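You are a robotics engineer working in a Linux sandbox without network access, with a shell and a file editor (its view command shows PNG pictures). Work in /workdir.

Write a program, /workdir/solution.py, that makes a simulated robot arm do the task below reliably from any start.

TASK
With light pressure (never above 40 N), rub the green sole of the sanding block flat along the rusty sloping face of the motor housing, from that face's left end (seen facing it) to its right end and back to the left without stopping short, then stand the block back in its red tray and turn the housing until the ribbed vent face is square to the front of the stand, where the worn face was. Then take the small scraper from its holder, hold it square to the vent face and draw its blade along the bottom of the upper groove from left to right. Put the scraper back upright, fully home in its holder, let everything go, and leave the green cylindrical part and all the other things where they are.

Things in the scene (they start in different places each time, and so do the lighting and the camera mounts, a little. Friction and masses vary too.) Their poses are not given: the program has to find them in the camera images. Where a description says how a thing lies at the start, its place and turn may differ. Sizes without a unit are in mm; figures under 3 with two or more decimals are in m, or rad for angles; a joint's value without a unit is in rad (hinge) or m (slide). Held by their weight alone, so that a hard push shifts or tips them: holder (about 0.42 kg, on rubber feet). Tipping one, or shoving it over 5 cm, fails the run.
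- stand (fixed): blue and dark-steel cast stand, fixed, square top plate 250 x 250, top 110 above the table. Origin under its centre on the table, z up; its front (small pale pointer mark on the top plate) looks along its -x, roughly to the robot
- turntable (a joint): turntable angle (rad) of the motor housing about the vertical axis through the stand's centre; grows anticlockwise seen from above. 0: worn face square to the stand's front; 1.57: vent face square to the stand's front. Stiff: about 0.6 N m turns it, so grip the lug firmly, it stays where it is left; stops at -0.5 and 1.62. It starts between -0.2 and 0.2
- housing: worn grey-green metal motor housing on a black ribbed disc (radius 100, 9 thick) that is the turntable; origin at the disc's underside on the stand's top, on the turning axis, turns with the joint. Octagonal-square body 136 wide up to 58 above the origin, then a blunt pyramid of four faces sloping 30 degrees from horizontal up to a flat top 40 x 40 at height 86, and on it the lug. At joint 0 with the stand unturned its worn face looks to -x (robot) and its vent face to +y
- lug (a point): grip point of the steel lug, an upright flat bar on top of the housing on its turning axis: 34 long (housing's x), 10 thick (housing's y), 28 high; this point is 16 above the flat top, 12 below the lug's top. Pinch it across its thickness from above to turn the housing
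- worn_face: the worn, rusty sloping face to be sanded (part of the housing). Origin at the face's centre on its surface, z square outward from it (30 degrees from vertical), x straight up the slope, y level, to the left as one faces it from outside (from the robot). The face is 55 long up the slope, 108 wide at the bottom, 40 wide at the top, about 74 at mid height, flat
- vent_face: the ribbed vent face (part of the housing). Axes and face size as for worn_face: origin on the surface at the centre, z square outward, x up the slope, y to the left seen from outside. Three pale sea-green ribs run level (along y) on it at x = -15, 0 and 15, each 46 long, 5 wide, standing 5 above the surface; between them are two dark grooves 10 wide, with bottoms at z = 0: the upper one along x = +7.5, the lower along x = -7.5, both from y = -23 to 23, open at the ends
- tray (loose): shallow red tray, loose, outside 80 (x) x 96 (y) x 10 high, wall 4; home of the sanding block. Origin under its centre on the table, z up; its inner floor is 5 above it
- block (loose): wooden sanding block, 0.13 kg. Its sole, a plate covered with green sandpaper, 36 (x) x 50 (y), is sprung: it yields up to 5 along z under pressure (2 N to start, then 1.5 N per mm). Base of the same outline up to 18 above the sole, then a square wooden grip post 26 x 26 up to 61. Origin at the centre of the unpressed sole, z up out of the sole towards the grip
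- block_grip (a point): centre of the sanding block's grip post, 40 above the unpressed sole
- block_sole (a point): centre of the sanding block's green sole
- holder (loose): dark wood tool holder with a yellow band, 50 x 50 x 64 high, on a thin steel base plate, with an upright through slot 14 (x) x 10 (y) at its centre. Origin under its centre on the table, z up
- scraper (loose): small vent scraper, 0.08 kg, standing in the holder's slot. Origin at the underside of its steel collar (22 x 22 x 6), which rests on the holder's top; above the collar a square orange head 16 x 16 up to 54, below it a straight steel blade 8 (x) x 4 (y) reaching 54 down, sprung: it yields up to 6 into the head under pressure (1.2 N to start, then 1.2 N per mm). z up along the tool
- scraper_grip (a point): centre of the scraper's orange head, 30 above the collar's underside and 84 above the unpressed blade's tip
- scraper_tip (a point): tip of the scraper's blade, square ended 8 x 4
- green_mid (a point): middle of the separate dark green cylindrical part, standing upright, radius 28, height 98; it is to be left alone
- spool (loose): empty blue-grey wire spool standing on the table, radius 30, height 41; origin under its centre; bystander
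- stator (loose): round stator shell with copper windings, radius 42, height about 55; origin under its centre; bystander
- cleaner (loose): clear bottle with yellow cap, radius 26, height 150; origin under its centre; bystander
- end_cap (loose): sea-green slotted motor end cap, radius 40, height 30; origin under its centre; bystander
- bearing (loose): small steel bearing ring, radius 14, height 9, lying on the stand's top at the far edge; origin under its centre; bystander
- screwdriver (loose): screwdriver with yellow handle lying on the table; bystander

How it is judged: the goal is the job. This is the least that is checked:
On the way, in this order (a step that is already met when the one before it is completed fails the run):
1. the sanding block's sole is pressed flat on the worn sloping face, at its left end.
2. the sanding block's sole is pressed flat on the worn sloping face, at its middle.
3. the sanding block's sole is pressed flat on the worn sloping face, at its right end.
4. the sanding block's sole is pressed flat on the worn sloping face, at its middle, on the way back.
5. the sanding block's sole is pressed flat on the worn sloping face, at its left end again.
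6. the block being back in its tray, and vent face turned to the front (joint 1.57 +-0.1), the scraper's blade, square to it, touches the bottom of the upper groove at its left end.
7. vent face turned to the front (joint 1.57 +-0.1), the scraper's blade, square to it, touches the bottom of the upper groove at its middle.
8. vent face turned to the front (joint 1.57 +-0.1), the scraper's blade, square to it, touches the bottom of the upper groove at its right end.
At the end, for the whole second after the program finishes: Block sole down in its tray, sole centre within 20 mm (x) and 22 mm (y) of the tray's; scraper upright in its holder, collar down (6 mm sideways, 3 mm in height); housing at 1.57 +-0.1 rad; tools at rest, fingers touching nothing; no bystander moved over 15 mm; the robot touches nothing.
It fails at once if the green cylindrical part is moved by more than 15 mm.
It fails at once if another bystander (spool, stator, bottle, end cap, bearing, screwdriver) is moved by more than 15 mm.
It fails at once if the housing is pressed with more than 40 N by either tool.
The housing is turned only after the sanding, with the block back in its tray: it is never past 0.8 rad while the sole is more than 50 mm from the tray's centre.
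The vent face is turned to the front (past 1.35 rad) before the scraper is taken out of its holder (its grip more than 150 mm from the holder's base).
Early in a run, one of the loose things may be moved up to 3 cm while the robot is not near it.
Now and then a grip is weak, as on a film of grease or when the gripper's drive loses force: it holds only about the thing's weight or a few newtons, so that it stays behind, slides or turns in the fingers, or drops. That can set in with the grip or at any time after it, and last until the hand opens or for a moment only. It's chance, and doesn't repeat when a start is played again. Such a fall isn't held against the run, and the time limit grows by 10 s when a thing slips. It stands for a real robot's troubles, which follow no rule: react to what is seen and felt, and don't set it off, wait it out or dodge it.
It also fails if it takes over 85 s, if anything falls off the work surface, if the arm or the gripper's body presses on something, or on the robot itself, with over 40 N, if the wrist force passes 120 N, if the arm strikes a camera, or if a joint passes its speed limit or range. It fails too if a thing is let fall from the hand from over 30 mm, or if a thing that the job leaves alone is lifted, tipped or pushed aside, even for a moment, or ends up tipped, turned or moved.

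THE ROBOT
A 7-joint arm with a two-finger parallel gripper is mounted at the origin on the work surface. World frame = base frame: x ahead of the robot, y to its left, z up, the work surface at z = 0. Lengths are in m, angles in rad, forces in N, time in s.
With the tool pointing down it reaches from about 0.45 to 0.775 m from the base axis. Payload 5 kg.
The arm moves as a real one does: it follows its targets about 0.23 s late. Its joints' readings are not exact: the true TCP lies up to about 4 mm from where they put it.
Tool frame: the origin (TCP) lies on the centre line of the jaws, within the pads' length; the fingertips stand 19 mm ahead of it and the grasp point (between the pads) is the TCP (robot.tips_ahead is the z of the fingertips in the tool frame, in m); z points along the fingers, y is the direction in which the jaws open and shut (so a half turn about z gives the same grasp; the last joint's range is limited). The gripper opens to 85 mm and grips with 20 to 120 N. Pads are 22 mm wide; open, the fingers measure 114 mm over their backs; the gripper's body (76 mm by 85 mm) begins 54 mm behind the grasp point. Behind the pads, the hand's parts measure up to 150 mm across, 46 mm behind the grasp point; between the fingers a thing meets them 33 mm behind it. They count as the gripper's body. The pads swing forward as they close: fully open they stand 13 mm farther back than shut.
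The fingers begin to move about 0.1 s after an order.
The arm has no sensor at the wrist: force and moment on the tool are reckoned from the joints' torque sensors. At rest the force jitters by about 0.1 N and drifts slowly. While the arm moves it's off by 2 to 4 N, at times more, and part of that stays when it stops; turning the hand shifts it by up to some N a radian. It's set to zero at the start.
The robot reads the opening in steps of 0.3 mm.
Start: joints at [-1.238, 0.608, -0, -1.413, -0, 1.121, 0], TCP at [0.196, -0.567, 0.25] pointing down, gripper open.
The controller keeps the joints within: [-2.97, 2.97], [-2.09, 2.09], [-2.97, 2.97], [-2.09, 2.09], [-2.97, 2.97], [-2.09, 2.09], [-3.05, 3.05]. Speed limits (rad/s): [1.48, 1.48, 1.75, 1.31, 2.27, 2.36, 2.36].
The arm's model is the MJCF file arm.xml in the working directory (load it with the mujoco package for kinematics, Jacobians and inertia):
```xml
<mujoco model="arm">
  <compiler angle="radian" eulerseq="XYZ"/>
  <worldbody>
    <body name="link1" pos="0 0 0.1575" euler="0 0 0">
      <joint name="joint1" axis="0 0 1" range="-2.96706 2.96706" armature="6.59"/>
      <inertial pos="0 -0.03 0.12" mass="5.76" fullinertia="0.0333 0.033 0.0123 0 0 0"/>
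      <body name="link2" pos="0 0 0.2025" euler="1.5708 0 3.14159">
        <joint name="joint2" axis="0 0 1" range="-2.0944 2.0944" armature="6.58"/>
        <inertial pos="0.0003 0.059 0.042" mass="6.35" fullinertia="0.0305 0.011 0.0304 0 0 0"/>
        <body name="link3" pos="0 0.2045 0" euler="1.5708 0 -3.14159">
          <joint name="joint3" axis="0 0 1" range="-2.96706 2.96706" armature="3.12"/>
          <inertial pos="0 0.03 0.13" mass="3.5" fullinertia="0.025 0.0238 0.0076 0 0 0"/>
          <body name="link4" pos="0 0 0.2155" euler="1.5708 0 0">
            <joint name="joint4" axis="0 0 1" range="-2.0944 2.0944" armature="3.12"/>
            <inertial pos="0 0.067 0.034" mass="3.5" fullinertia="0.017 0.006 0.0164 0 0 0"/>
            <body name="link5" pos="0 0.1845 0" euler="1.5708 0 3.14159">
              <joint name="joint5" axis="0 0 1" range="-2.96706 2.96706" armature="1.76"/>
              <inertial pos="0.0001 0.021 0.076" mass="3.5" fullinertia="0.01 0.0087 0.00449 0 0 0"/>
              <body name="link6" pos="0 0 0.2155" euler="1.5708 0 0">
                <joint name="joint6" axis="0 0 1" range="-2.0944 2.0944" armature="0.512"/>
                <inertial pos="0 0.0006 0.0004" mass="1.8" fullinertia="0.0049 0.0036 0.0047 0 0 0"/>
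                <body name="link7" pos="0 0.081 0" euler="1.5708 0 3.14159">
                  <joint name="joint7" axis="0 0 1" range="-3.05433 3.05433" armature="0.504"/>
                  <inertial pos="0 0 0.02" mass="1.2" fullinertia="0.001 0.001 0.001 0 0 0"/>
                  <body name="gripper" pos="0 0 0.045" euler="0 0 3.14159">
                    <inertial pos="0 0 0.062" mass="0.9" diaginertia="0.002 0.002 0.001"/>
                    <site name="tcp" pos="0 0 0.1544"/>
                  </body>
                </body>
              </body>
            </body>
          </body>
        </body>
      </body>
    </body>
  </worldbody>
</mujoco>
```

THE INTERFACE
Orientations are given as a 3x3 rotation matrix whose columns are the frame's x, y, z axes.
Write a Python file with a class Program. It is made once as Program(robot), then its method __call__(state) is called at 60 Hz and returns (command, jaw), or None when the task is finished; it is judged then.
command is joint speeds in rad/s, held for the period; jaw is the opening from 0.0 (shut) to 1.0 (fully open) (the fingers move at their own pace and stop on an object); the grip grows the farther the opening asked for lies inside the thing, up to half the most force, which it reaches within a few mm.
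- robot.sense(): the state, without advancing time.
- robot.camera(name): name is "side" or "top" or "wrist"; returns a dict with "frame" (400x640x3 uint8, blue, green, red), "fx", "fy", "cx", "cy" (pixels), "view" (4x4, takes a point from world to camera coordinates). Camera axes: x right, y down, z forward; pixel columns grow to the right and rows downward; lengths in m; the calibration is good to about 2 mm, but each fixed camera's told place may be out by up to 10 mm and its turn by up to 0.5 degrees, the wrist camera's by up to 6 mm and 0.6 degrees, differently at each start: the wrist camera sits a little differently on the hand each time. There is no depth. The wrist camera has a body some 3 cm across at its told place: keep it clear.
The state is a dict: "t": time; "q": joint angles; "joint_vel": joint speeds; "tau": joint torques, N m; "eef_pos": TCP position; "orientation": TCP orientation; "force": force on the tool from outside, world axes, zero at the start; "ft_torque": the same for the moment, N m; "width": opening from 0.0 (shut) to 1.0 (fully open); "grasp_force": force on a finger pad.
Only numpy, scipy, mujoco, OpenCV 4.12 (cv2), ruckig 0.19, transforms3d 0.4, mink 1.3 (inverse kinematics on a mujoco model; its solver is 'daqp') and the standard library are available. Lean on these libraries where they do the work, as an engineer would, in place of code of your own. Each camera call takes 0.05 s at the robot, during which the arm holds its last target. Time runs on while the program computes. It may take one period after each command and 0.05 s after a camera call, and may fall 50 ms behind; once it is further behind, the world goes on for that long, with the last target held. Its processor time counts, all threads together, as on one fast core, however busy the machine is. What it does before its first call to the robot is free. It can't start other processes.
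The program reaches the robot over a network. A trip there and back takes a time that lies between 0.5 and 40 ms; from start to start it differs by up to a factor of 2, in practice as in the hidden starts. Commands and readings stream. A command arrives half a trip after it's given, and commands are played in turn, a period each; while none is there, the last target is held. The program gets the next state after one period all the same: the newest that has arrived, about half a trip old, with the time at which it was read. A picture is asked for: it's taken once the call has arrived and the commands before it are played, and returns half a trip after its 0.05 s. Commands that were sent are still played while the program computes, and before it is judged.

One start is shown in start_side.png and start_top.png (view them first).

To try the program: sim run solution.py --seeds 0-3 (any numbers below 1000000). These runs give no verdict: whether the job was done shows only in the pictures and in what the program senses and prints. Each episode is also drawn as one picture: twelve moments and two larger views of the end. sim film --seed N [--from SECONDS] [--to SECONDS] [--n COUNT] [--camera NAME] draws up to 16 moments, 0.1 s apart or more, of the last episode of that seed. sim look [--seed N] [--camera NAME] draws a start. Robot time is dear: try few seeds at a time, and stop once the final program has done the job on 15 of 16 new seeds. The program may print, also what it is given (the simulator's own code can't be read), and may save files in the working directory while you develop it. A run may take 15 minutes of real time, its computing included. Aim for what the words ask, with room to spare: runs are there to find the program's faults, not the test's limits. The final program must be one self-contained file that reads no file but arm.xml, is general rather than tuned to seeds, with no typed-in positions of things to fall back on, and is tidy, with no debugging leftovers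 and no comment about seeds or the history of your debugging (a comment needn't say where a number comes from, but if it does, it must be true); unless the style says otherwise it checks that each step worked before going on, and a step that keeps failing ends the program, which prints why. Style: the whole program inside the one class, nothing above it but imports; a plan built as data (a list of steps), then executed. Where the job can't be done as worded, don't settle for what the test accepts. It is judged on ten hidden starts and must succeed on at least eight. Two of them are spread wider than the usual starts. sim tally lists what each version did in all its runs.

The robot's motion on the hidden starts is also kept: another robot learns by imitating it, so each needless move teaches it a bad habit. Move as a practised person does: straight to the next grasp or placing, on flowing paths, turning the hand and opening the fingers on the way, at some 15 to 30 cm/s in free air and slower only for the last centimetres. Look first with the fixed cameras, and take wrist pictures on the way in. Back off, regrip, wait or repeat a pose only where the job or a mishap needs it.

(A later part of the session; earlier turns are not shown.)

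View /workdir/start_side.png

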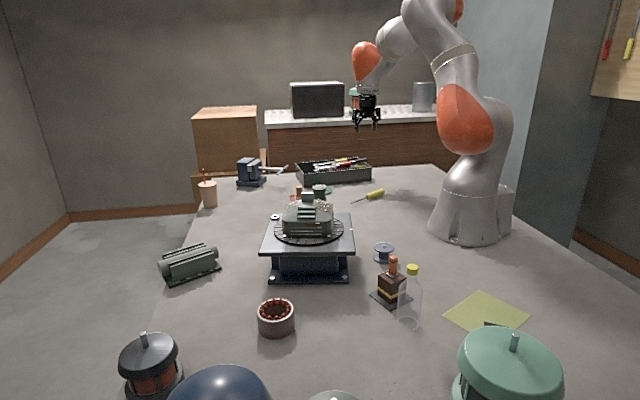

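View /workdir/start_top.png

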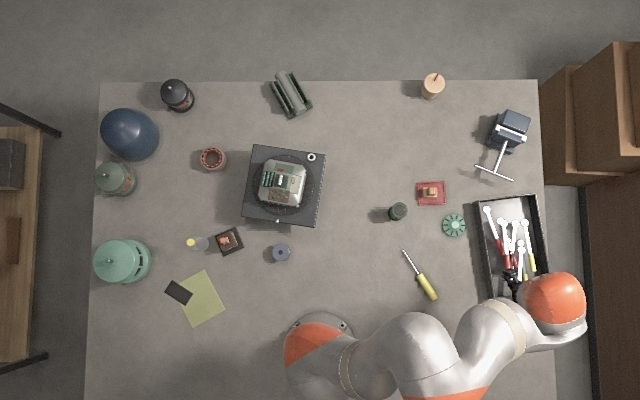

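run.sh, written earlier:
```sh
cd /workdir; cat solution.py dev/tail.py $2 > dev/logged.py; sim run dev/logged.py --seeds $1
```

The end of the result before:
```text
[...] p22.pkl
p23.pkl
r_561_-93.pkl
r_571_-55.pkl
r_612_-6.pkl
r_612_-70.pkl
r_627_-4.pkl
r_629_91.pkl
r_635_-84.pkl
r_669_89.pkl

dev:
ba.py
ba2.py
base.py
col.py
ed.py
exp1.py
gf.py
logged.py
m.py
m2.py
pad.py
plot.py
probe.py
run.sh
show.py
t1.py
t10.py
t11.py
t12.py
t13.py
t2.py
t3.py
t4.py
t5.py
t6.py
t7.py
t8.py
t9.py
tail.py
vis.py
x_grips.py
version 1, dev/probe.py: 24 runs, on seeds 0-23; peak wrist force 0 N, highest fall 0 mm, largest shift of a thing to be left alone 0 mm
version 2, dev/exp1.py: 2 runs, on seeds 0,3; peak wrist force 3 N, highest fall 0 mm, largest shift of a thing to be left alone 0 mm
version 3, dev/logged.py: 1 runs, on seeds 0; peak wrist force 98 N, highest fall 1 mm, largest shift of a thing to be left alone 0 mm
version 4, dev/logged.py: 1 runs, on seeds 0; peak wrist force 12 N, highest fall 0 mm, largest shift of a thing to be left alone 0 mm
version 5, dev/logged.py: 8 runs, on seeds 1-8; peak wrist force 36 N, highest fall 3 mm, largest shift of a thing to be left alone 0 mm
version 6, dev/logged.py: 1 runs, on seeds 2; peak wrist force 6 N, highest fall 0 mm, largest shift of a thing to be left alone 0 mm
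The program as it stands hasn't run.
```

```bash
cd /workdir && sed -n 254,281p solution.py; echo ......; sed -n 783,886p solution.py
```

```bash
cd /workdir && python - <<'E'
import sys; sys.path[:0]=['dev']
from ed import Ed
e=Ed()
e.r('''        score, _ = yield from best_near(self.grip, (4, 2, 1), (0.0005, 0.0006, 0.01))
        self.DBG = score, 0, _, self.grip, 0''','''        score, near = yield from best_near(self.grip, (4, 2, 1), (0.0005, 0.0006, 0.01))
        self.DBG = score, 0, near, self.grip, 0''')
e.r("self.DBG = score, better, _, grip, 0","self.DBG = score, better, near, grip, 0")
e.save()
E
OMP_NUM_THREADS=1 python dev/t11.py b data/r_*.pkl
```

```text
            depth = -height() - 1 / tool.spring
        trim()
        while not wanted - 1.8 < felt[-1] < wanted + 2.5:
            yield from self.move(spot(y, -depth), 0.02)
            trim()
        felt.clear()
        for y in tool.ends[1:]:
            while abs((self.state["eef_pos"] - spot(y, -depth)()[:3, 3]) @ self.pose(self.lead)[:3, 1]) > 0.0015:
                self.advance(self.steering(spot(y, -depth)()), 0.045)
                yield
                self.check_held()
                trim()
        self.DBG = (round(1000 * (depth - tool.squeeze), 1), np.percentile(felt, (0, 50, 100)).round(1))
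        if np.percentile(felt, 5) < 1.5:
            raise self.Mishap("the pressure was lost on the way")

    def stow(self, name):
        """Stand the tool in its home and let go. After a slip, its seat is felt for."""
        tool = self.tools[name]
        turn = self.choose_placing(name, self.grip, self.quarter)[1]

        def above(height, aside=0.0):
            def goal():
                pose = self.at[tool.home] @ self.frame((0, 0, tool.seat + height)) @ turn @ self.quarter.T
                return pose @ self.frame((aside, 0, 0)) @ np.linalg.inv(self.grip)
            return goal

        def view(wide):
......
            lines += [((a, -0.7 * b, -84), (a, 0.7 * b, -84), level, 0.1), ((11, -9, -30), (11, 9, -30), level, 0.05),
                      ((8, 0, -21), (8, 0, 10), colour, 0.15), ((11, 0, -25), (11, 0, -30), colour, -0.1)]
            lines += [((a, y, z0), (a, y, z1), upright, weight) for y in (-b, b)
                      for z0, z1, weight in ((-83, -70, 0.1), (-100, -87, -0.08))]
        starts, ends, layers, weights = map(np.array, zip(*lines))
        return np.linspace(starts, ends, 5, axis=1).reshape(-1, 3) / 1000, np.repeat(layers, 5), np.repeat(weights, 5) / 5

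    def gripped(self, x, z, pitch):
        """A tool's pose between the pads. With a positive pitch its working end swings towards the camera."""
        return self.frame((x, 0, z), (0, pitch, 0)) @ np.diag([1.0, -1, -1, 1])

    @staticmethod
    def pitch(grip):
        return np.arctan2(-grip[0, 2], -grip[2, 2])

    # ------------------------------------------------------------------ image processing

    def spot(self, pic, name, taken):
        """Where (x, y) within the arm's reach the top picture best shows a thing's rings of colour, or None."""
        height, rings, dark, around = self.LOOKS[name]
        cell, corner = around[1] / 20, np.array([0.1, -0.7])
        size = int(0.8 / cell), int(1.4 / cell)
        lens = np.array([[pic["fx"], 0, pic["cx"]], [0, pic["fy"], pic["cy"]], [0, 0, 1]])
        plane = np.array([[cell, 0, corner[0]], [0, cell, corner[1]], [0, 0, height], [0, 0, 1]])
        plan = cv2.warpPerspective(self.tints(pic), lens @ pic["view"][:3] @ plane, size,
                                   flags=cv2.WARP_INVERSE_MAP | cv2.INTER_LINEAR)
        red, yellow, light = cv2.split(plan - np.median(plan[::4, ::4], axis=(0, 1)))
        radius = np.hypot(*np.mgrid[-20:21, -20:21]) * cell

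        def mean(image, inner, outer):
            mask = np.float32((radius >= inner) & (radius <= outer))
            return cv2.filter2D(image, -1, mask / mask.sum())

        def alike(redness, yellowness):
            tolerance = 0.03 + 0.35 * float(np.hypot(redness, yellowness))
            return np.exp(-0.5 * ((red - redness) ** 2 + (yellow - yellowness) ** 2) / tolerance ** 2)

        likeness = [mean(alike(*ring[2:]), *ring[:2]) for ring in rings] + [mean(alike(0, 0), *around)]
        if dark:
            likeness.append(np.clip((mean(light, *around) - mean(light, *dark)) / (0.2 + 3 * dark[0]), 0, 1))
        else:
            likeness.append(np.clip(1 - 8 * mean(alike(*rings[-1][2:]), *around), 0, 1))
        places = corner + cell * np.dstack(np.meshgrid(range(size[0]), range(size[1])))
        score = np.prod(likeness, axis=0) * (np.linalg.norm(places, axis=2) < 0.85)
        for xy, clear in taken:
            score *= np.linalg.norm(places - xy, axis=2) > clear
        best = np.unravel_index(np.argmax(score), score.shape)
        self.DBG = score[best], np.max(score * (np.linalg.norm(places - places[best], axis=2) > 0.08))
        return places[best] if score[best] > 0.05 else None

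    @staticmethod
    def tints(pic):
        """Redness, yellowness and lightness of each pixel, as log ratios against the picture's median."""
        if "tints" not in pic:
            logs = cv2.LUT(cv2.GaussianBlur(pic["frame"], (0, 0), 0.8), np.log(np.arange(10, 266, dtype=np.float32)))
            tints = cv2.transform(logs, np.array([[0, -1, 1], [-1, 1, 0], [1 / 3] * 3], np.float32))
            pic["tints"] = cv2.subtract(tints, (*np.median(tints[:280:8, ::8], axis=(0, 1)).tolist(), 0))
        return pic["tints"]

    def fit(self, pic, name, guesses, reach, doubt, tries=1):
        """Match a shape to a picture. Gives its pose and the share of its visible edges that was found.

        reach: how far sideways from the guesses to search. doubt: how freely the pose may change,
        as standard deviations along and about the shape's own axes. tries: how many matches to refine.
        """
        shape, fits = self.shapes[name], [(guesses[0], 0.0)]
        for _, pose, shift in (yield from self.search(pic, shape, guesses, reach))[:tries]:
            fits.append((yield from self.refine(pic, shape, pose, shift, np.array(doubt))))
        return max(fits, key=lambda fit: fit[1])

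    def search(self, pic, shape, guesses, reach):
        """For each guess, the shift in the picture at which the shape fits best: (score, guess, shift), best first."""
        views = []
        for pose in guesses:
            points, layers, weights = self.probes(pic, shape, pose)
            if len(points):
                views.append((pose, np.round(self.project(pic, points)).astype(int), layers, weights))
            yield
        if not views:
            return []
        r = int(reach * pic["fx"] / max(self.apply(pic["view"], views[0][0][:3, 3])[2], 0.1)) + 1
        extent = np.vstack([view[1] for view in views])
        low = extent.min(axis=0) - r - 2
        maps = yield from self.evidence(pic, shape, low, extent.max(axis=0) + r + 3)
        windows = np.lib.stride_tricks.sliding_window_view(maps, (2 * r + 1,) * 2, axis=(1, 2))
        matches = []
        for pose, pixels, layers, weights in views:
            yield
            u, v = (pixels - low - r).T
            _, score, _, place = cv2.minMaxLoc(np.tensordot(np.float32(weights), windows[layers, v, u], 1))
            matches.append((score, pose, np.array(place) - r))
        return sorted(matches, key=lambda match: -match[0])

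    def evidence(self, pic, shape, low, high):
        """Maps over a part of the picture: eight of edges by direction, and one of the shape's colour."""
        def crop(image):
            return cv2.warpAffine(image, np.c_[np.eye(2), -low], (high - low).tolist(), flags=cv2.INTER_NEAREST,
                                  borderMode=cv2.BORDER_REPLICATE)

        image = cv2.GaussianBlur(np.float32(crop(pic["frame"])), (0, 0), 0.8)
        image = cv2.transform(cv2.sqrt(image * image + 900), np.float32(2 * np.eye(3) - 1 / 3))
        gx, gy = cv2.Sobel(image, -1, 1, 0, scale=1 / 8), cv2.Sobel(image, -1, 0, 1, scale=1 / 8)
        cos2, sin2 = (cv2.transform(g, np.full((1, 3), 1 / 3)) for g in (gx * gx - gy * gy, 2 * gx * gy))
        gain = 1 / (cv2.magnitude(cos2, sin2) + 16)
```

```text
561_-93 5.2 block [  0.8   2.9  15. ] 0.68 0.00       near [ 1.  0.  0.] free [ 0.  0.  0.] tip [ 0.  0.] 0.05
561_-93 5.6 block [  0.8   2.9  15. ] 0.66 0.00       near [ 1.  -0.6 -0.6] free [ 0.  0.  0.] tip [ 0.  0.] 0.04
561_-93 11.9 block [  0.8   2.9  15. ] 0.63 0.00       near [ 0.5  0.   0.6] free [ 0.  0.  0.] tip [ 0.  0.] 0.04
561_-93 13.1 block [  0.8   2.9  15. ] 0.72 0.00       near [ 1.5 -1.2  0. ] free [ 0.  0.  0.] tip [ 0.  0.] 0.03
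561_-93 14.0 block [  0.8   2.9  15. ] 0.53 0.62       near [ 2.   0.6  0.6] free [ 0.8  9.4 -3.6] tip [-1.6 10. ] 0.31
571_-55 7.4 block [  0.8   2.9  15. ] 0.73 0.00       near [ 0.   0.  -0.6] free [ 0.  0.  0.] tip [ 0.  0.] 0.03
571_-55 7.8 block [  0.8   2.9  15. ] 0.70 0.00       near [ 0.   0.  -0.6] free [ 0.  0.  0.] tip [ 0.  0.] 0.03
571_-55 13.2 block [  0.8   2.9  15. ] 0.71 0.00       near [ 0.   0.  -0.6] free [ 0.  0.  0.] tip [ 0.  0.] 0.03
571_-55 14.3 block [  0.8   2.9  15. ] 0.74 0.00       near [ 0.   0.6 -0.6] free [ 0.  0.  0.] tip [ 0.  0.] 0.03
571_-55 15.1 block [  0.8   2.9  15. ] 0.74 0.00       near [ 1.  -1.2 -0.6] free [ 0.  0.  0.] tip [ 0.  0.] 0.03
612_-6 5.9 block [  0.8   3.   15. ] 0.52 0.54       near [-0.5  1.2  0. ] free [ 3.6 -5.  -6. ] tip [-0.5 -4.1] 0.35
612_-6 6.7 block [  0.8   3.   15. ] 0.43 0.54       near [ 1.5 -0.6  0. ] free [-0.4 18.7 -8.9] tip [-6.5 19.8] 0.33
612_-6 13.1 block [  0.8   3.   15. ] 0.44 0.52       near [ 1.   0.6 -0.6] free [ 0.  18.4 -9.9] tip [-6.8 19.6] 0.31
612_-6 14.6 block [  0.8   3.   15. ] 0.50 0.52       near [ 0.5  1.2 -0.6] free [-2.4 21.3 -4.7] tip [-5.6 22. ] 0.32
612_-6 15.4 block [  0.8   3.   15. ] 0.51 0.53       near [ 0.5  1.2 -0.6] free [ 2.2 -2.4 -3.8] tip [-0.4 -1.8] 0.31
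612_-6 15.8 block [  0.8   3.   15. ] 0.48 0.51       near [-0.5  1.2  0. ] free [-2.6 20.3 -6. ] tip [-6.7 21.2] 0.3
612_-70 7.6 block [  0.8   2.9  15. ] 0.72 0.00       near [ 0.   0.  -0.6] free [ 0.  0.  0.] tip [ 0.  0.] 0.03
612_-70 7.9 block [  0.8   2.9  15. ] 0.73 0.00       near [ 0.   0.  -0.6] free [ 0.  0.  0.] tip [ 0.  0.] 0.03
612_-70 14.3 block [  0.8   2.9  15. ] 0.70 0.00       near [-0.5  1.2  0. ] free [ 0.  0.  0.] tip [ 0.  0.] 0.03
612_-70 15.4 block [  0.8   2.9  15. ] 0.70 0.00       near [ 0.   0.  -0.6] free [ 0.  0.  0.] tip [ 0.  0.] 0.03
612_-70 16.3 block [  0.8   2.9  15. ] 0.66 0.00       near [ 0.   0.6 -0.6] free [ 0.  0.  0.] tip [ 0.  0.] 0.03
627_-4 5.5 block [  0.8   2.9  15. ] 0.63 0.00       near [ 0.  -1.2 -0.6] free [ 0.  0.  0.] tip [ 0.  0.] 0.03
627_-4 6.1 block [  0.8   2.9  15. ] 0.58 0.59       near [ 0.  -1.2  0. ] free [ 0.2 -2.6 -4.7] tip [-3.  -1.9] 0.27
627_-4 12.2 block [  0.8   2.9  15. ] 0.38 0.61 MOVED near [-0.5 -1.2  0. ] free [-0.6 -8.8 -3.4] tip [-2.9 -8.2] 0.27
627_-4 13.1 block [  0.8   2.9  15. ] 0.35 0.66 MOVED near [-2.   0.  -0.6] free [ 0.6 -9.9 -6.8] tip [-4.  -8.9] 0.27
627_-4 19.0 block [  0.8   2.9  15. ] 0.65 0.00       near [ 0.  -0.6 -0.6] free [ 0.  0.  0.] tip [ 0.  0.] 0.03
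627_-4 19.6 block [  0.8   2.9  15. ] 0.60 0.61       near [ 0.  -0.6 -0.6] free [ 1.6 -2.6 -2.5] tip [-0.1 -2.2] 0.28
627_-4 25.1 block [  0.8   2.9  15. ] 0.56 0.58       near [ 0.  -1.2  0. ] free [ 1.6 -2.6 -2.5] tip [-0.1 -2.2] 0.27
627_-4 26.6 block [  0.8   2.9  15. ] 0.67 0.00       near [ 0.  -1.2  0. ] free [ 0.  0.  0.] tip [ 0.  0.] 0.03
627_-4 27.5 block [  0.8   2.9  15. ] 0.67 0.00       near [ 0.  -1.2  0. ] free [ 0.  0.  0.] tip [ 0.  0.] 0.03
629_91 6.0 block [  0.8   2.9  15. ] 0.71 0.00       near [ 0.5  1.2  0.6] free [ 0.  0.  0.] tip [ 0.  0.] 0.03
629_91 6.7 block [  0.8   2.9  15. ] 0.62 0.00       near [ 1.5 -1.2 -0.6] free [ 0.  0.  0.] tip [ 0.  0.] 0.03
629_91 12.2 block [  0.8   2.9  15. ] 0.58 0.59       near [ 1.5 -1.2 -0.6] free [ 2.8 -2.3 -3.6] tip [ 0.4 -1.7] 0.27
629_91 13.7 block [  0.8   2.9  15. ] 0.68 0.00       near [ 0.5  1.2  0.6] free [ 0.  0.  0.] tip [ 0.  0.] 0.03
629_91 14.6 block [  0.8   2.9  15. ] 0.58 0.61       near [ 2.   0.   0.6] free [ 3.  -1.3  0. ] tip [ 3.  -1.3] 0.28
629_91 14.9 block [  0.8   2.9  15. ] 0.49 0.64 MOVED near [ 2.   0.   0.6] free [  0.    2.1  12.1] tip [ 7.9 -0.9] 0.27
635_-84 7.3 block [  0.8   2.9  15. ] 0.66 0.00       near [ 0.  -1.2 -0.6] free [ 0.  0.  0.] tip [ 0.  0.] 0.03
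635_-84 7.6 block [  0.8   2.9  15. ] 0.63 0.00       near [ 0.   0.   0.6] free [ 0.  0.  0.] tip [ 0.  0.] 0.03
635_-84 14.2 block [  0.8   2.9  15. ] 0.59 0.61       near [ 0.  0.  0.] free [ 1.4 -2.3 -4.2] tip [-1.5 -1.6] 0.28
635_-84 15.2 block [  0.8   2.9  15. ] 0.69 0.00       near [ 0.  -1.2 -0.6] free [ 0.  0.  0.] tip [ 0.  0.] 0.03
635_-84 16.1 block [  0.8   2.9  15. ] 0.72 0.00       near [ 0.  -0.6  0.6] free [ 0.  0.  0.] tip [ 0.  0.] 0.03
669_89 6.2 block [  0.8   2.9  15. ] 0.75 0.00       near [ 0.  -1.2 -0.6] free [ 0.  0.  0.] tip [ 0.  0.] 0.03
669_89 6.9 block [  0.8   2.9  15. ] 0.64 0.00       near [-0.5  0.  -0.6] free [ 0.  0.  0.] tip [ 0.  0.] 0.03
669_89 12.4 block [  0.8   2.9  15. ] 0.62 0.00       near [ 0.  -1.2 -0.6] free [ 0.  0.  0.] tip [ 0.  0.] 0.03
669_89 14.0 block [  0.8   2.9  15. ] 0.72 0.00       near [ 0.   0.  -0.6] free [ 0.  0.  0.] tip [ 0.  0.] 0.03
669_89 14.9 block [  0.8   2.9  15. ] 0.73 0.00       near [ 0.  -0.6  0. ] free [ 0.  0.  0.] tip [ 0.  0.] 0.03
```

```bash
cd /workdir && OMP_NUM_THREADS=1 python dev/t11.py b data/r_629_91.pkl data/r_561_-93.pkl data/r_627_-4.pkl >/dev/null
```

View /workdir/pics/a.png

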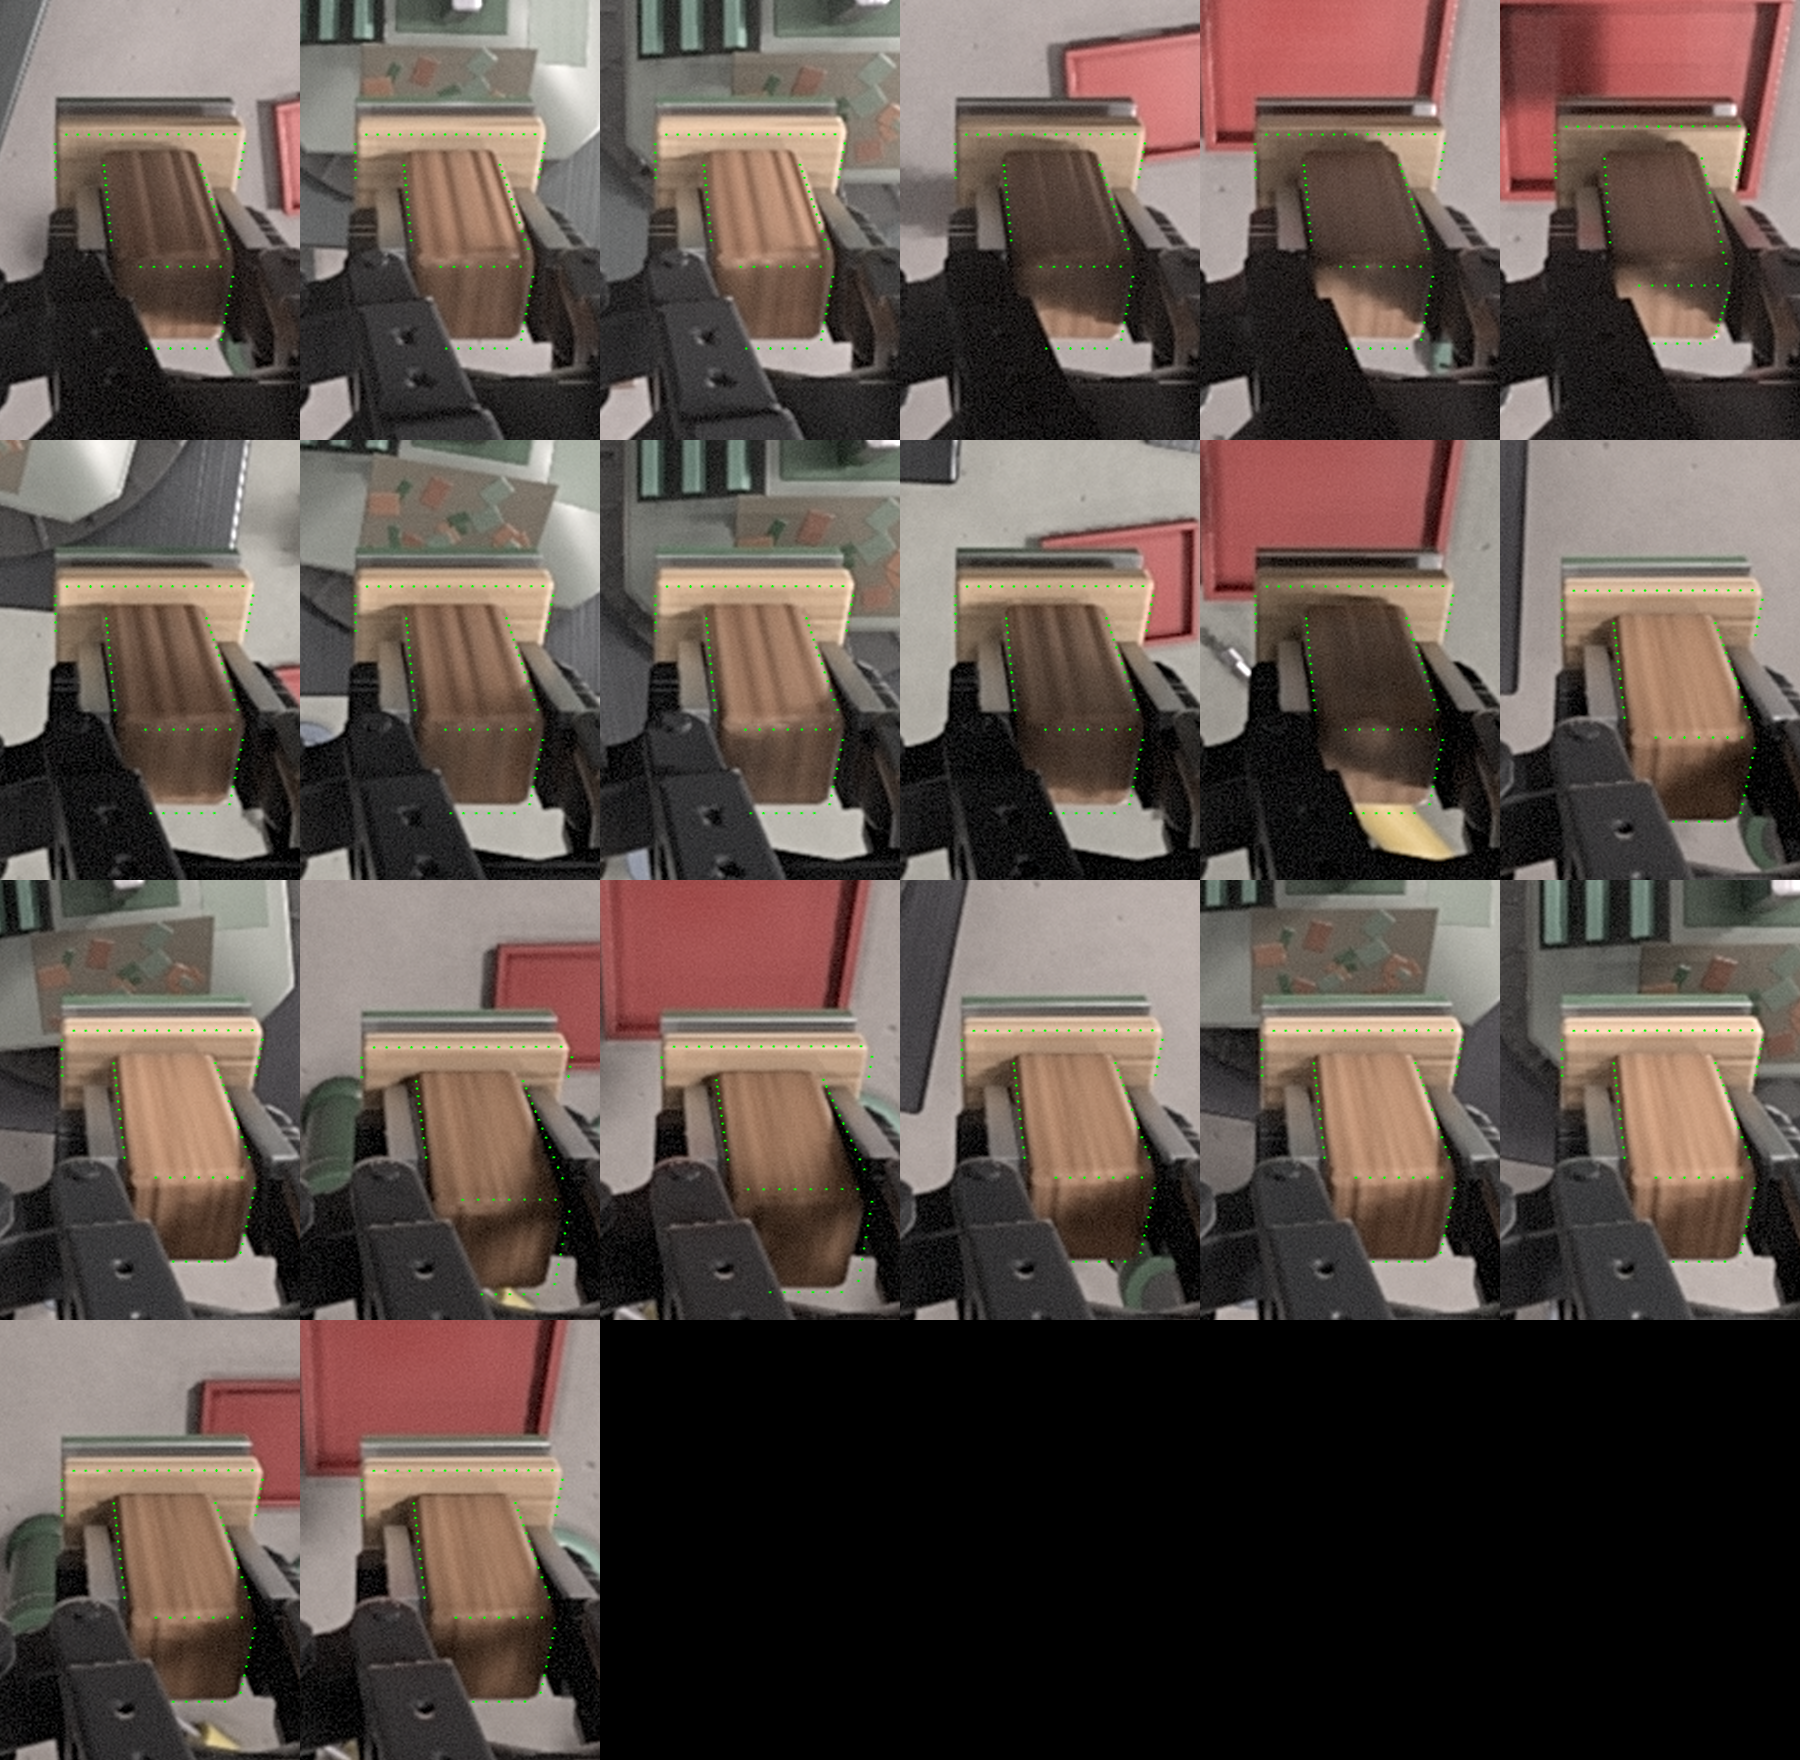

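```bash
cd /workdir && python - <<'E'
import sys; sys.path[:0]=['dev']
from ed import Ed
e=Ed()
e.r('''            self.slipped |= not (yield from self.see_grip(pic))
''','''            if wide or tool.entry:
                self.slipped |= not (yield from self.see_grip(pic))
''')
e.r("(0.04 if self.slipped else 0.15)","(0.04 if self.slipped else 0.16)")
e.save()
E
bash dev/run.sh 4-6
```

```text
seed 4: ran (37.76 s, 0.16 s of it while the program computed)
  peaks (forces smoothed over 0.04 s; joint_speed as a share of its limit): {'wrist_N': 19.45, 'joint_speed': 0.45}
  printed:
       block trim,F -0.0 [3.8 5.5 6.5] hz 109.9
       scraper trim,F 0.1 [3.3 4.6 5.1] hz 108.6
    minq {'block': 0.72, 'holder': 0.52, 'housing': 0.75, 'scraper': 0.63, 'tray': 0.62} turn 1.565
    grips 0.45/0.52 0.72 0.62 0.59/0.63 0.7 0.68 0.63 0.64 0.66 0.61 0.67 pads 0.97
    tag 629_91 0.0:survey 0.0:take block 4.1:rub block 12.2:stow block 16.5:turn 22.3:take scraper 25.5:rub scraper 31.1:stow scraper 36.0:finish
seed 5: ran (39.34 s, 0.23 s of it while the program computed)
  peaks (forces smoothed over 0.04 s; joint_speed as a share of its limit): {'wrist_N': 36.56, 'joint_speed': 0.84}
  printed:
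       block trim,F 0.1 [4.  5.2 6.5] hz 110.2
       scraper trim,F -0.3 [4.4 5.5 6.7] hz 108.8
    minq {'block': 0.7, 'holder': 0.0, 'housing': 0.69, 'scraper': 0.52, 'tray': 0.66} turn 1.573
    grips 0.55/0.6 0.63 0.61 0.57/0.6 0.62 0.52/0.53 0.54/0.56 0.58/0.62 0.56/0.59 0.65 0.61 pads 0.99
    tag 612_-6 0.0:survey 0.0:take block 4.4:rub block 12.3:stow block 16.4:turn 22.1:take scraper 26.9:rub scraper 32.7:stow scraper 37.6:finish
seed 6: ran (37.97 s, 0.16 s of it while the program computed)
  peaks (forces smoothed over 0.04 s; joint_speed as a share of its limit): {'wrist_N': 20.56, 'joint_speed': 0.46}
  printed:
       block trim,F 1.2 [3.5 4.7 6.6] hz 109.7
       scraper trim,F -0.9 [4.4 5.9 6.9] hz 107.5
    minq {'block': 0.71, 'holder': 0.81, 'housing': 0.72, 'scraper': 0.53, 'tray': 0.82} turn 1.562
    grips 0.68 0.63 0.59/0.61 0.53/0.58 0.67 0.63 0.74 0.58/0.6 0.59/0.6 0.72 0.54/0.55 pads 0.97
    tag 627_-4 0.0:survey 0.0:take block 3.6:rub block 12.0:stow block 16.2:turn 22.0:take scraper 25.7:rub scraper 31.1:stow scraper 36.2:finish
seed 4 drawn, picture: /workdir/pics/film_40_4.png
seed 5 drawn, picture: /workdir/pics/film_40_5.png
seed 6 drawn, picture: /workdir/pics/film_40_6.png
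3 run
```

```bash
cd /workdir && OMP_NUM_THREADS=1 python dev/show.py 612_-6 14 40
```

View /workdir/pics/film_40_5.png

View /workdir/pics/a.png

View /workdir/pics/b.png

```text
 14.4 +0.12 stow block    tray     q=0.66 [ 647.  -290.9    0.1] -0.417 
 16.1 +0.11 stow block    tray     q=0.76 [ 647.4 -290.7    0.3] -0.417 
 16.1 +0.16 stow block    block    q=0.71 [ 647.9 -291.    45.4] -0.400 
 17.5 +0.17 turn          housing  q=0.70 [612.5  -6.9 111.1] -0.284 
 17.7 +0.11 turn          housing  q=0.69 [613.1  -6.9 111.3] -0.286 
 20.8 +0.17 turn          housing  q=0.92 [611.9  -5.1 109.8] 1.093 
 22.0 +0.16 turn          housing  q=0.82 [611.3  -4.4 111. ] 1.476 
 24.2 +0.18 take scraper  holder   q=0.85 [391.3 293.9  -0.3] -0.085 
 24.2 +0.23 take scraper  scraper  q=0.81 [390.7 293.2  93.7] -0.081 
 24.8 +0.12 take scraper  holder   q=0.81 [390.3 291.5   1.1] -0.065 
 24.8 +0.18 take scraper  scraper  q=0.52 [390.  292.   95.1] 0.002 
 27.2 +0.42 rub scraper   scraper  q=1.00 [390.1 292.3 168.4] 0.003 [0.52, 0.53, 0.0, 0.9, 3.0, 15.0]
 28.4 +0.43 rub scraper   scraper  q=1.00 [488.5 110.  294.4] 1.074 [0.54, 0.56, 0.0, 0.9, 3.0, 15.0]
 28.4 +0.57 rub scraper   housing  q=0.79 [609.7  -9.  109.8] 1.466 
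 28.9 +0.36 rub scraper   scraper  q=1.00 [512.8  29.  297.9] 1.476 [0.58, 0.62, 0.0, 0.9, 3.0, 15.0]
 28.9 +0.41 rub scraper   housing  q=0.89 [610.7  -7.7 108.8] 1.473 
 32.3 +0.39 rub scraper   scraper  q=1.00 [529.4 -23.8 257.1] 1.473 [0.56, 0.59, 0.0, 0.9, 3.0, 15.0]
 33.9 +0.10 stow scraper  scraper  q=1.00 [445.  208.2 268.3] 0.383 [0.65, 0.0, 0.0, 0.9, 3.0, 15.0]
 33.9 +0.15 stow scraper  holder   q=0.00 [390.3 291.5   0. ] -0.365 
 34.5 +0.11 stow scraper  scraper  q=1.00 [391.5 290.9 231.8] -0.056 [0.61, 0.0, 0.0, 0.9, 3.0, 15.0]
 34.5 +0.17 stow scraper  holder   q=0.96 [390.1 291.4   1.1] -0.067 
 37.3 +0.11 stow scraper  holder   q=0.91 [390.8 291.9   1. ] -0.072 
 37.3 +0.14 stow scraper  scraper  q=0.67 [390.2 291.5  94.9] -0.119
```

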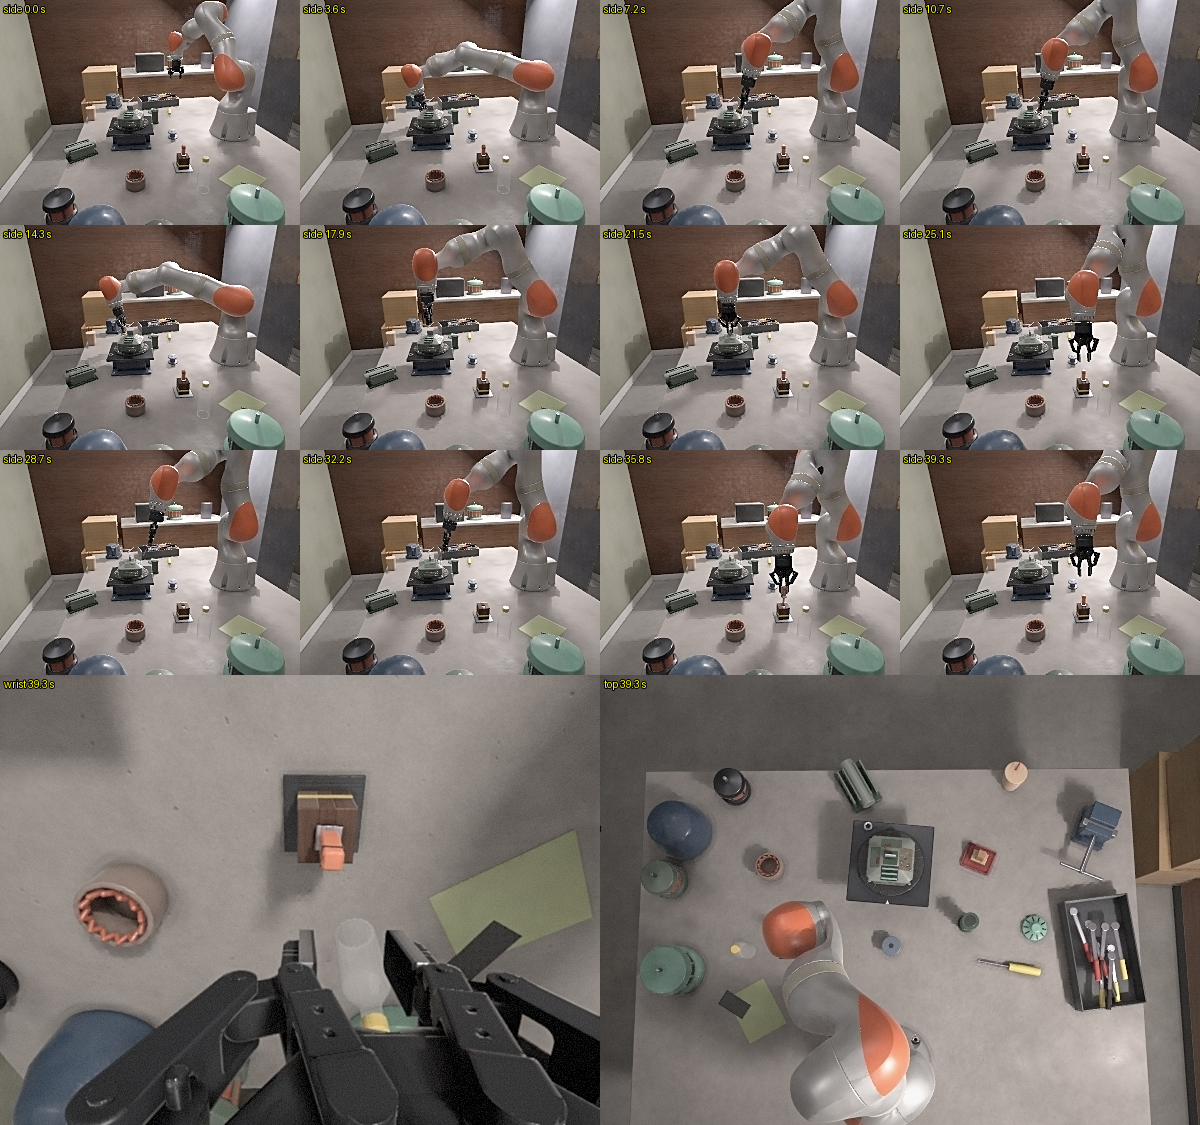

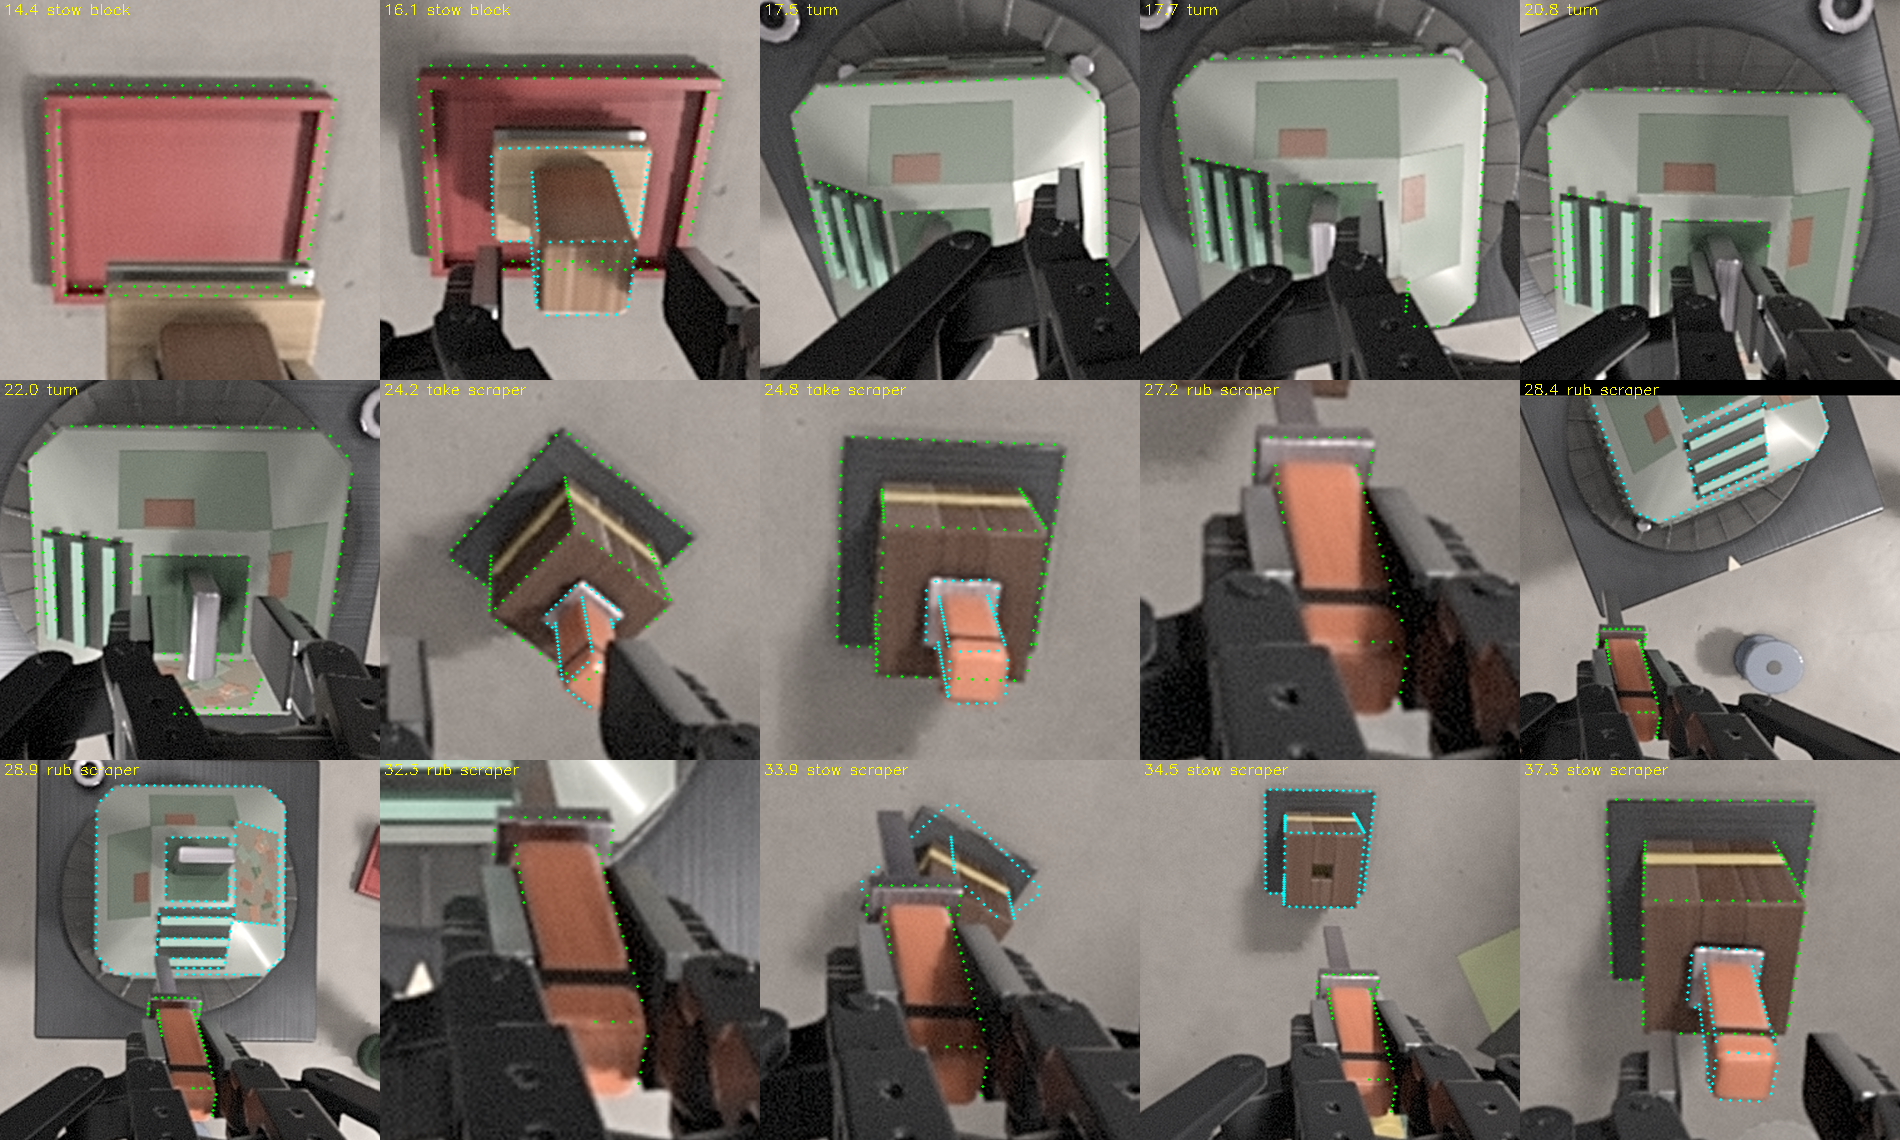

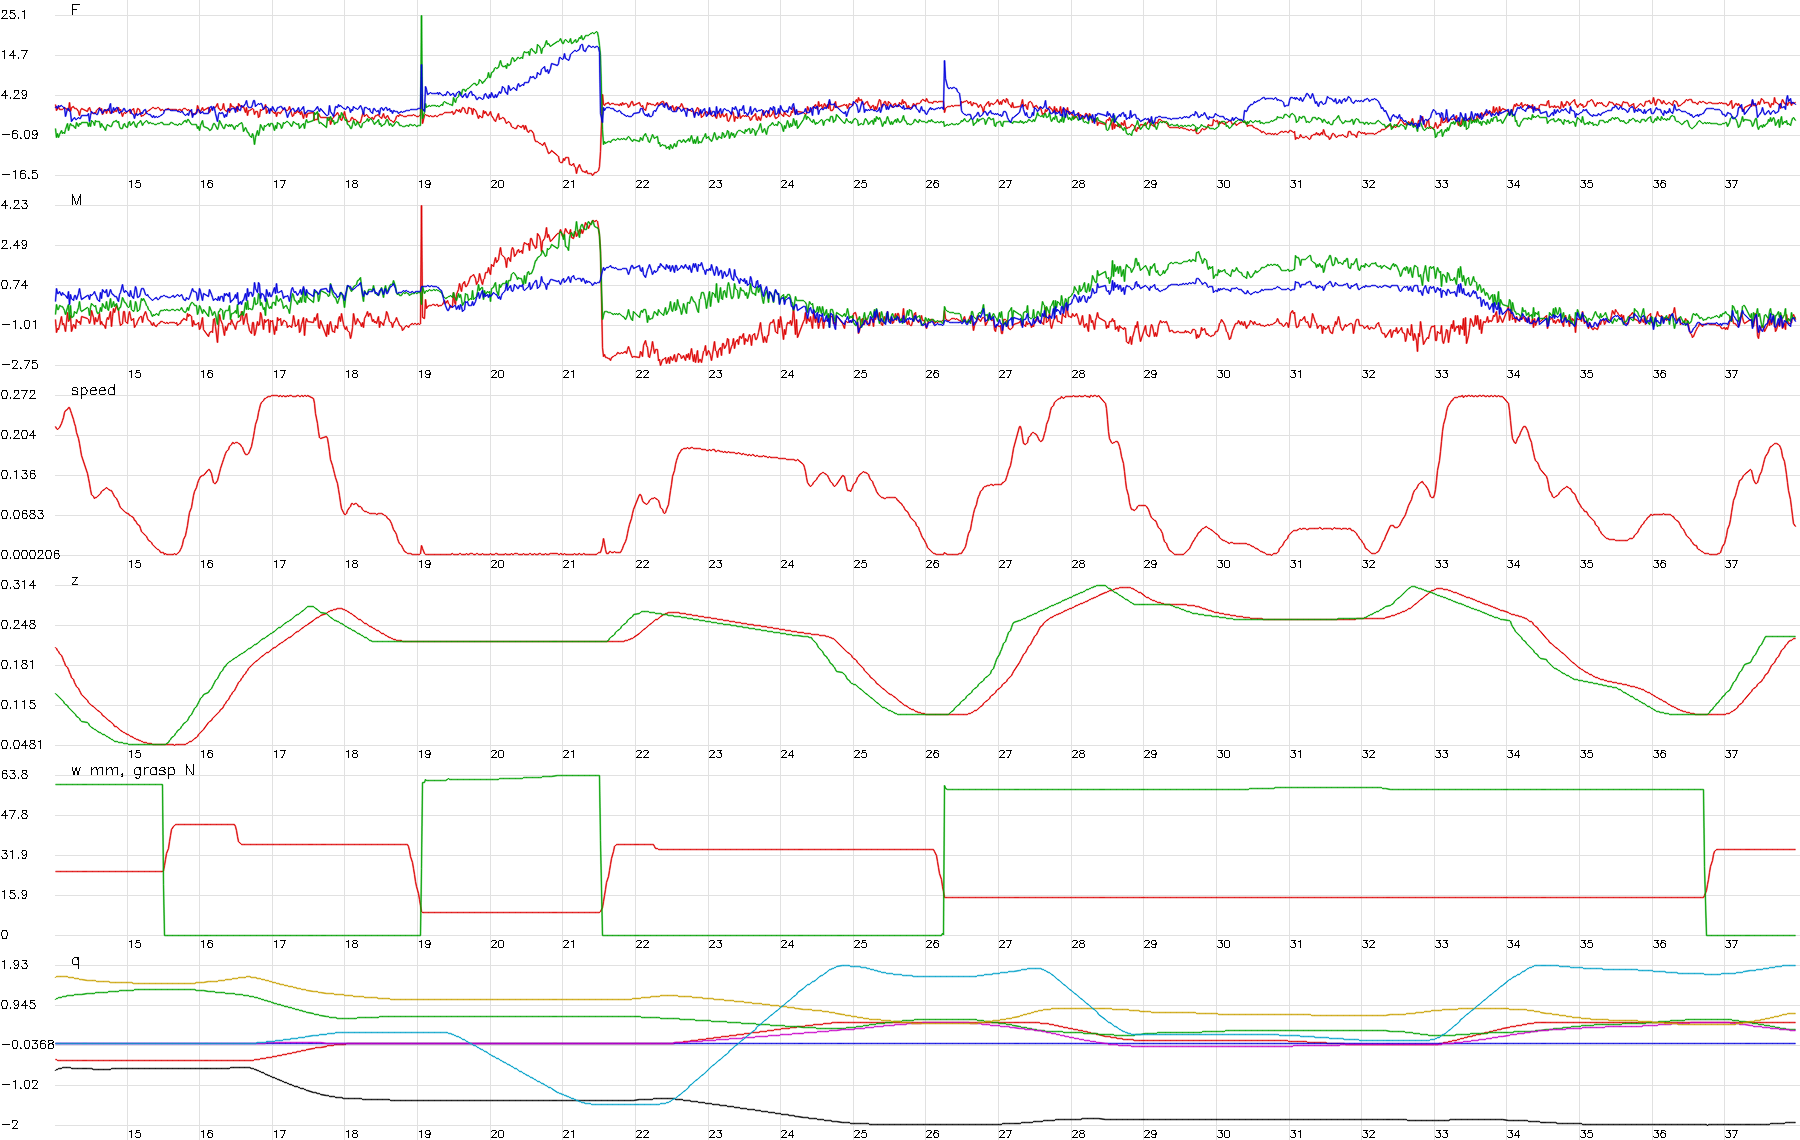

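```bash
cd /workdir && python - <<'E'
import sys; sys.path[:0]=['dev']
from ed import Ed
e=Ed()
e.r('''            self.lead = self.lead + [0, 0, 0, 0, 0, np.clip(goal - self.lead[5], -self.DT, self.DT)]
            pried = self.width() > 0.018 or np.linalg.norm(self.force() - rest) > 60
''','''            binding = self.force() - rest
            give = 6e-5 * (binding - np.clip(binding, -5, 5))
            self.lead = self.lead + self.DT * np.r_[give, 0, 0, np.clip((goal - self.lead[5]) / self.DT, -1, 1)]
            pried = self.width() > 0.018 or np.linalg.norm(binding) > 60
''')
e.r("if score < 0.6 or self.slipped","if score < 0.55 or self.slipped")
e.save()
E
cat > dev/fault.sh <<'E'
# usage: fault.sh SEED "[(step, delay, duration, extra_opening)]" [stop_step]
cd /workdir
cat > dev/x_fault.py <<F


_Q = Program
class Program(_Q):
    FAULTS = $2
    STOP = "$3"
    def __call__(s, st):
        r = super().__call__(st)
        if r is None: return None
        if s.STOP and s.step == s.STOP:
            s.dump(); return None
        if not hasattr(s, 'fl'): s.fl = {}
        for i, (step, delay, dur, extra) in enumerate(s.FAULTS):
            if i not in s.fl and s.step == step and st['grasp_force'] > 15: s.fl[i] = [st['t'] + delay, s.width(), True]
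            if i in s.fl and s.fl[i][2] and st['t'] > s.fl[i][0]:
                if s.jaw > 0 or st['t'] > s.fl[i][0] + dur: s.fl[i][2] = False
                else: return r[0], (s.fl[i][1] + extra) / 0.085
        return r
F
bash dev/run.sh $1 dev/x_fault.py
E
bash dev/fault.sh 1 "[('rub block',1.3,0.3,0.006),('take scraper',0.0,1.0,0.003)]"
```

```text
seed 1: ran (63.08 s, 0.83 s of it while the program computed)
  peaks (forces smoothed over 0.04 s; joint_speed as a share of its limit): {'wrist_N': 22.4, 'joint_speed': 0.84}
  printed:
    7.8 s, rub block: the block is no longer in the hand
    21.4 s, rub block: the block has slipped in the fingers
       block trim,F -0.1 [4.  5.4 6.4] hz 108.3
    47.9 s, rub scraper: the scraper is no longer in the hand
       scraper trim,F 0.7 [3.  3.8 4.7] hz 109.1
    minq {'block': 0.31, 'block lying': 0.47, 'holder': 0.65, 'housing': 0.77, 'scraper': 0.76, 'tray': 0.69} turn 1.572
    grips 0.64 0.52/0.59 0.51/0.68 0.66/0.66 0.63 0.74 0.71 0.69 0.72 0.67 0.68 0.73 0.7 0.67 0.75 pads 0.99
    tag 612_-70 0.0:survey 0.0:take block 5.9:rub block 7.8:restore block 7.8:find block 13.4:stow block 18.6:take block 20.7:rub block 21.4:restore block 21.4:stow block 24.4:take block 26.5:rub block 34.0:stow block 37.8:turn 43.6:take scraper 47.4:rub scraper 47.9:restore scraper 47.9:find scraper 48.3:take scraper 51.1:rub scraper 56.6:stow scraper 61.3:finish
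seed 1 drawn, picture: /workdir/pics/film_41_1.png
1 run
```

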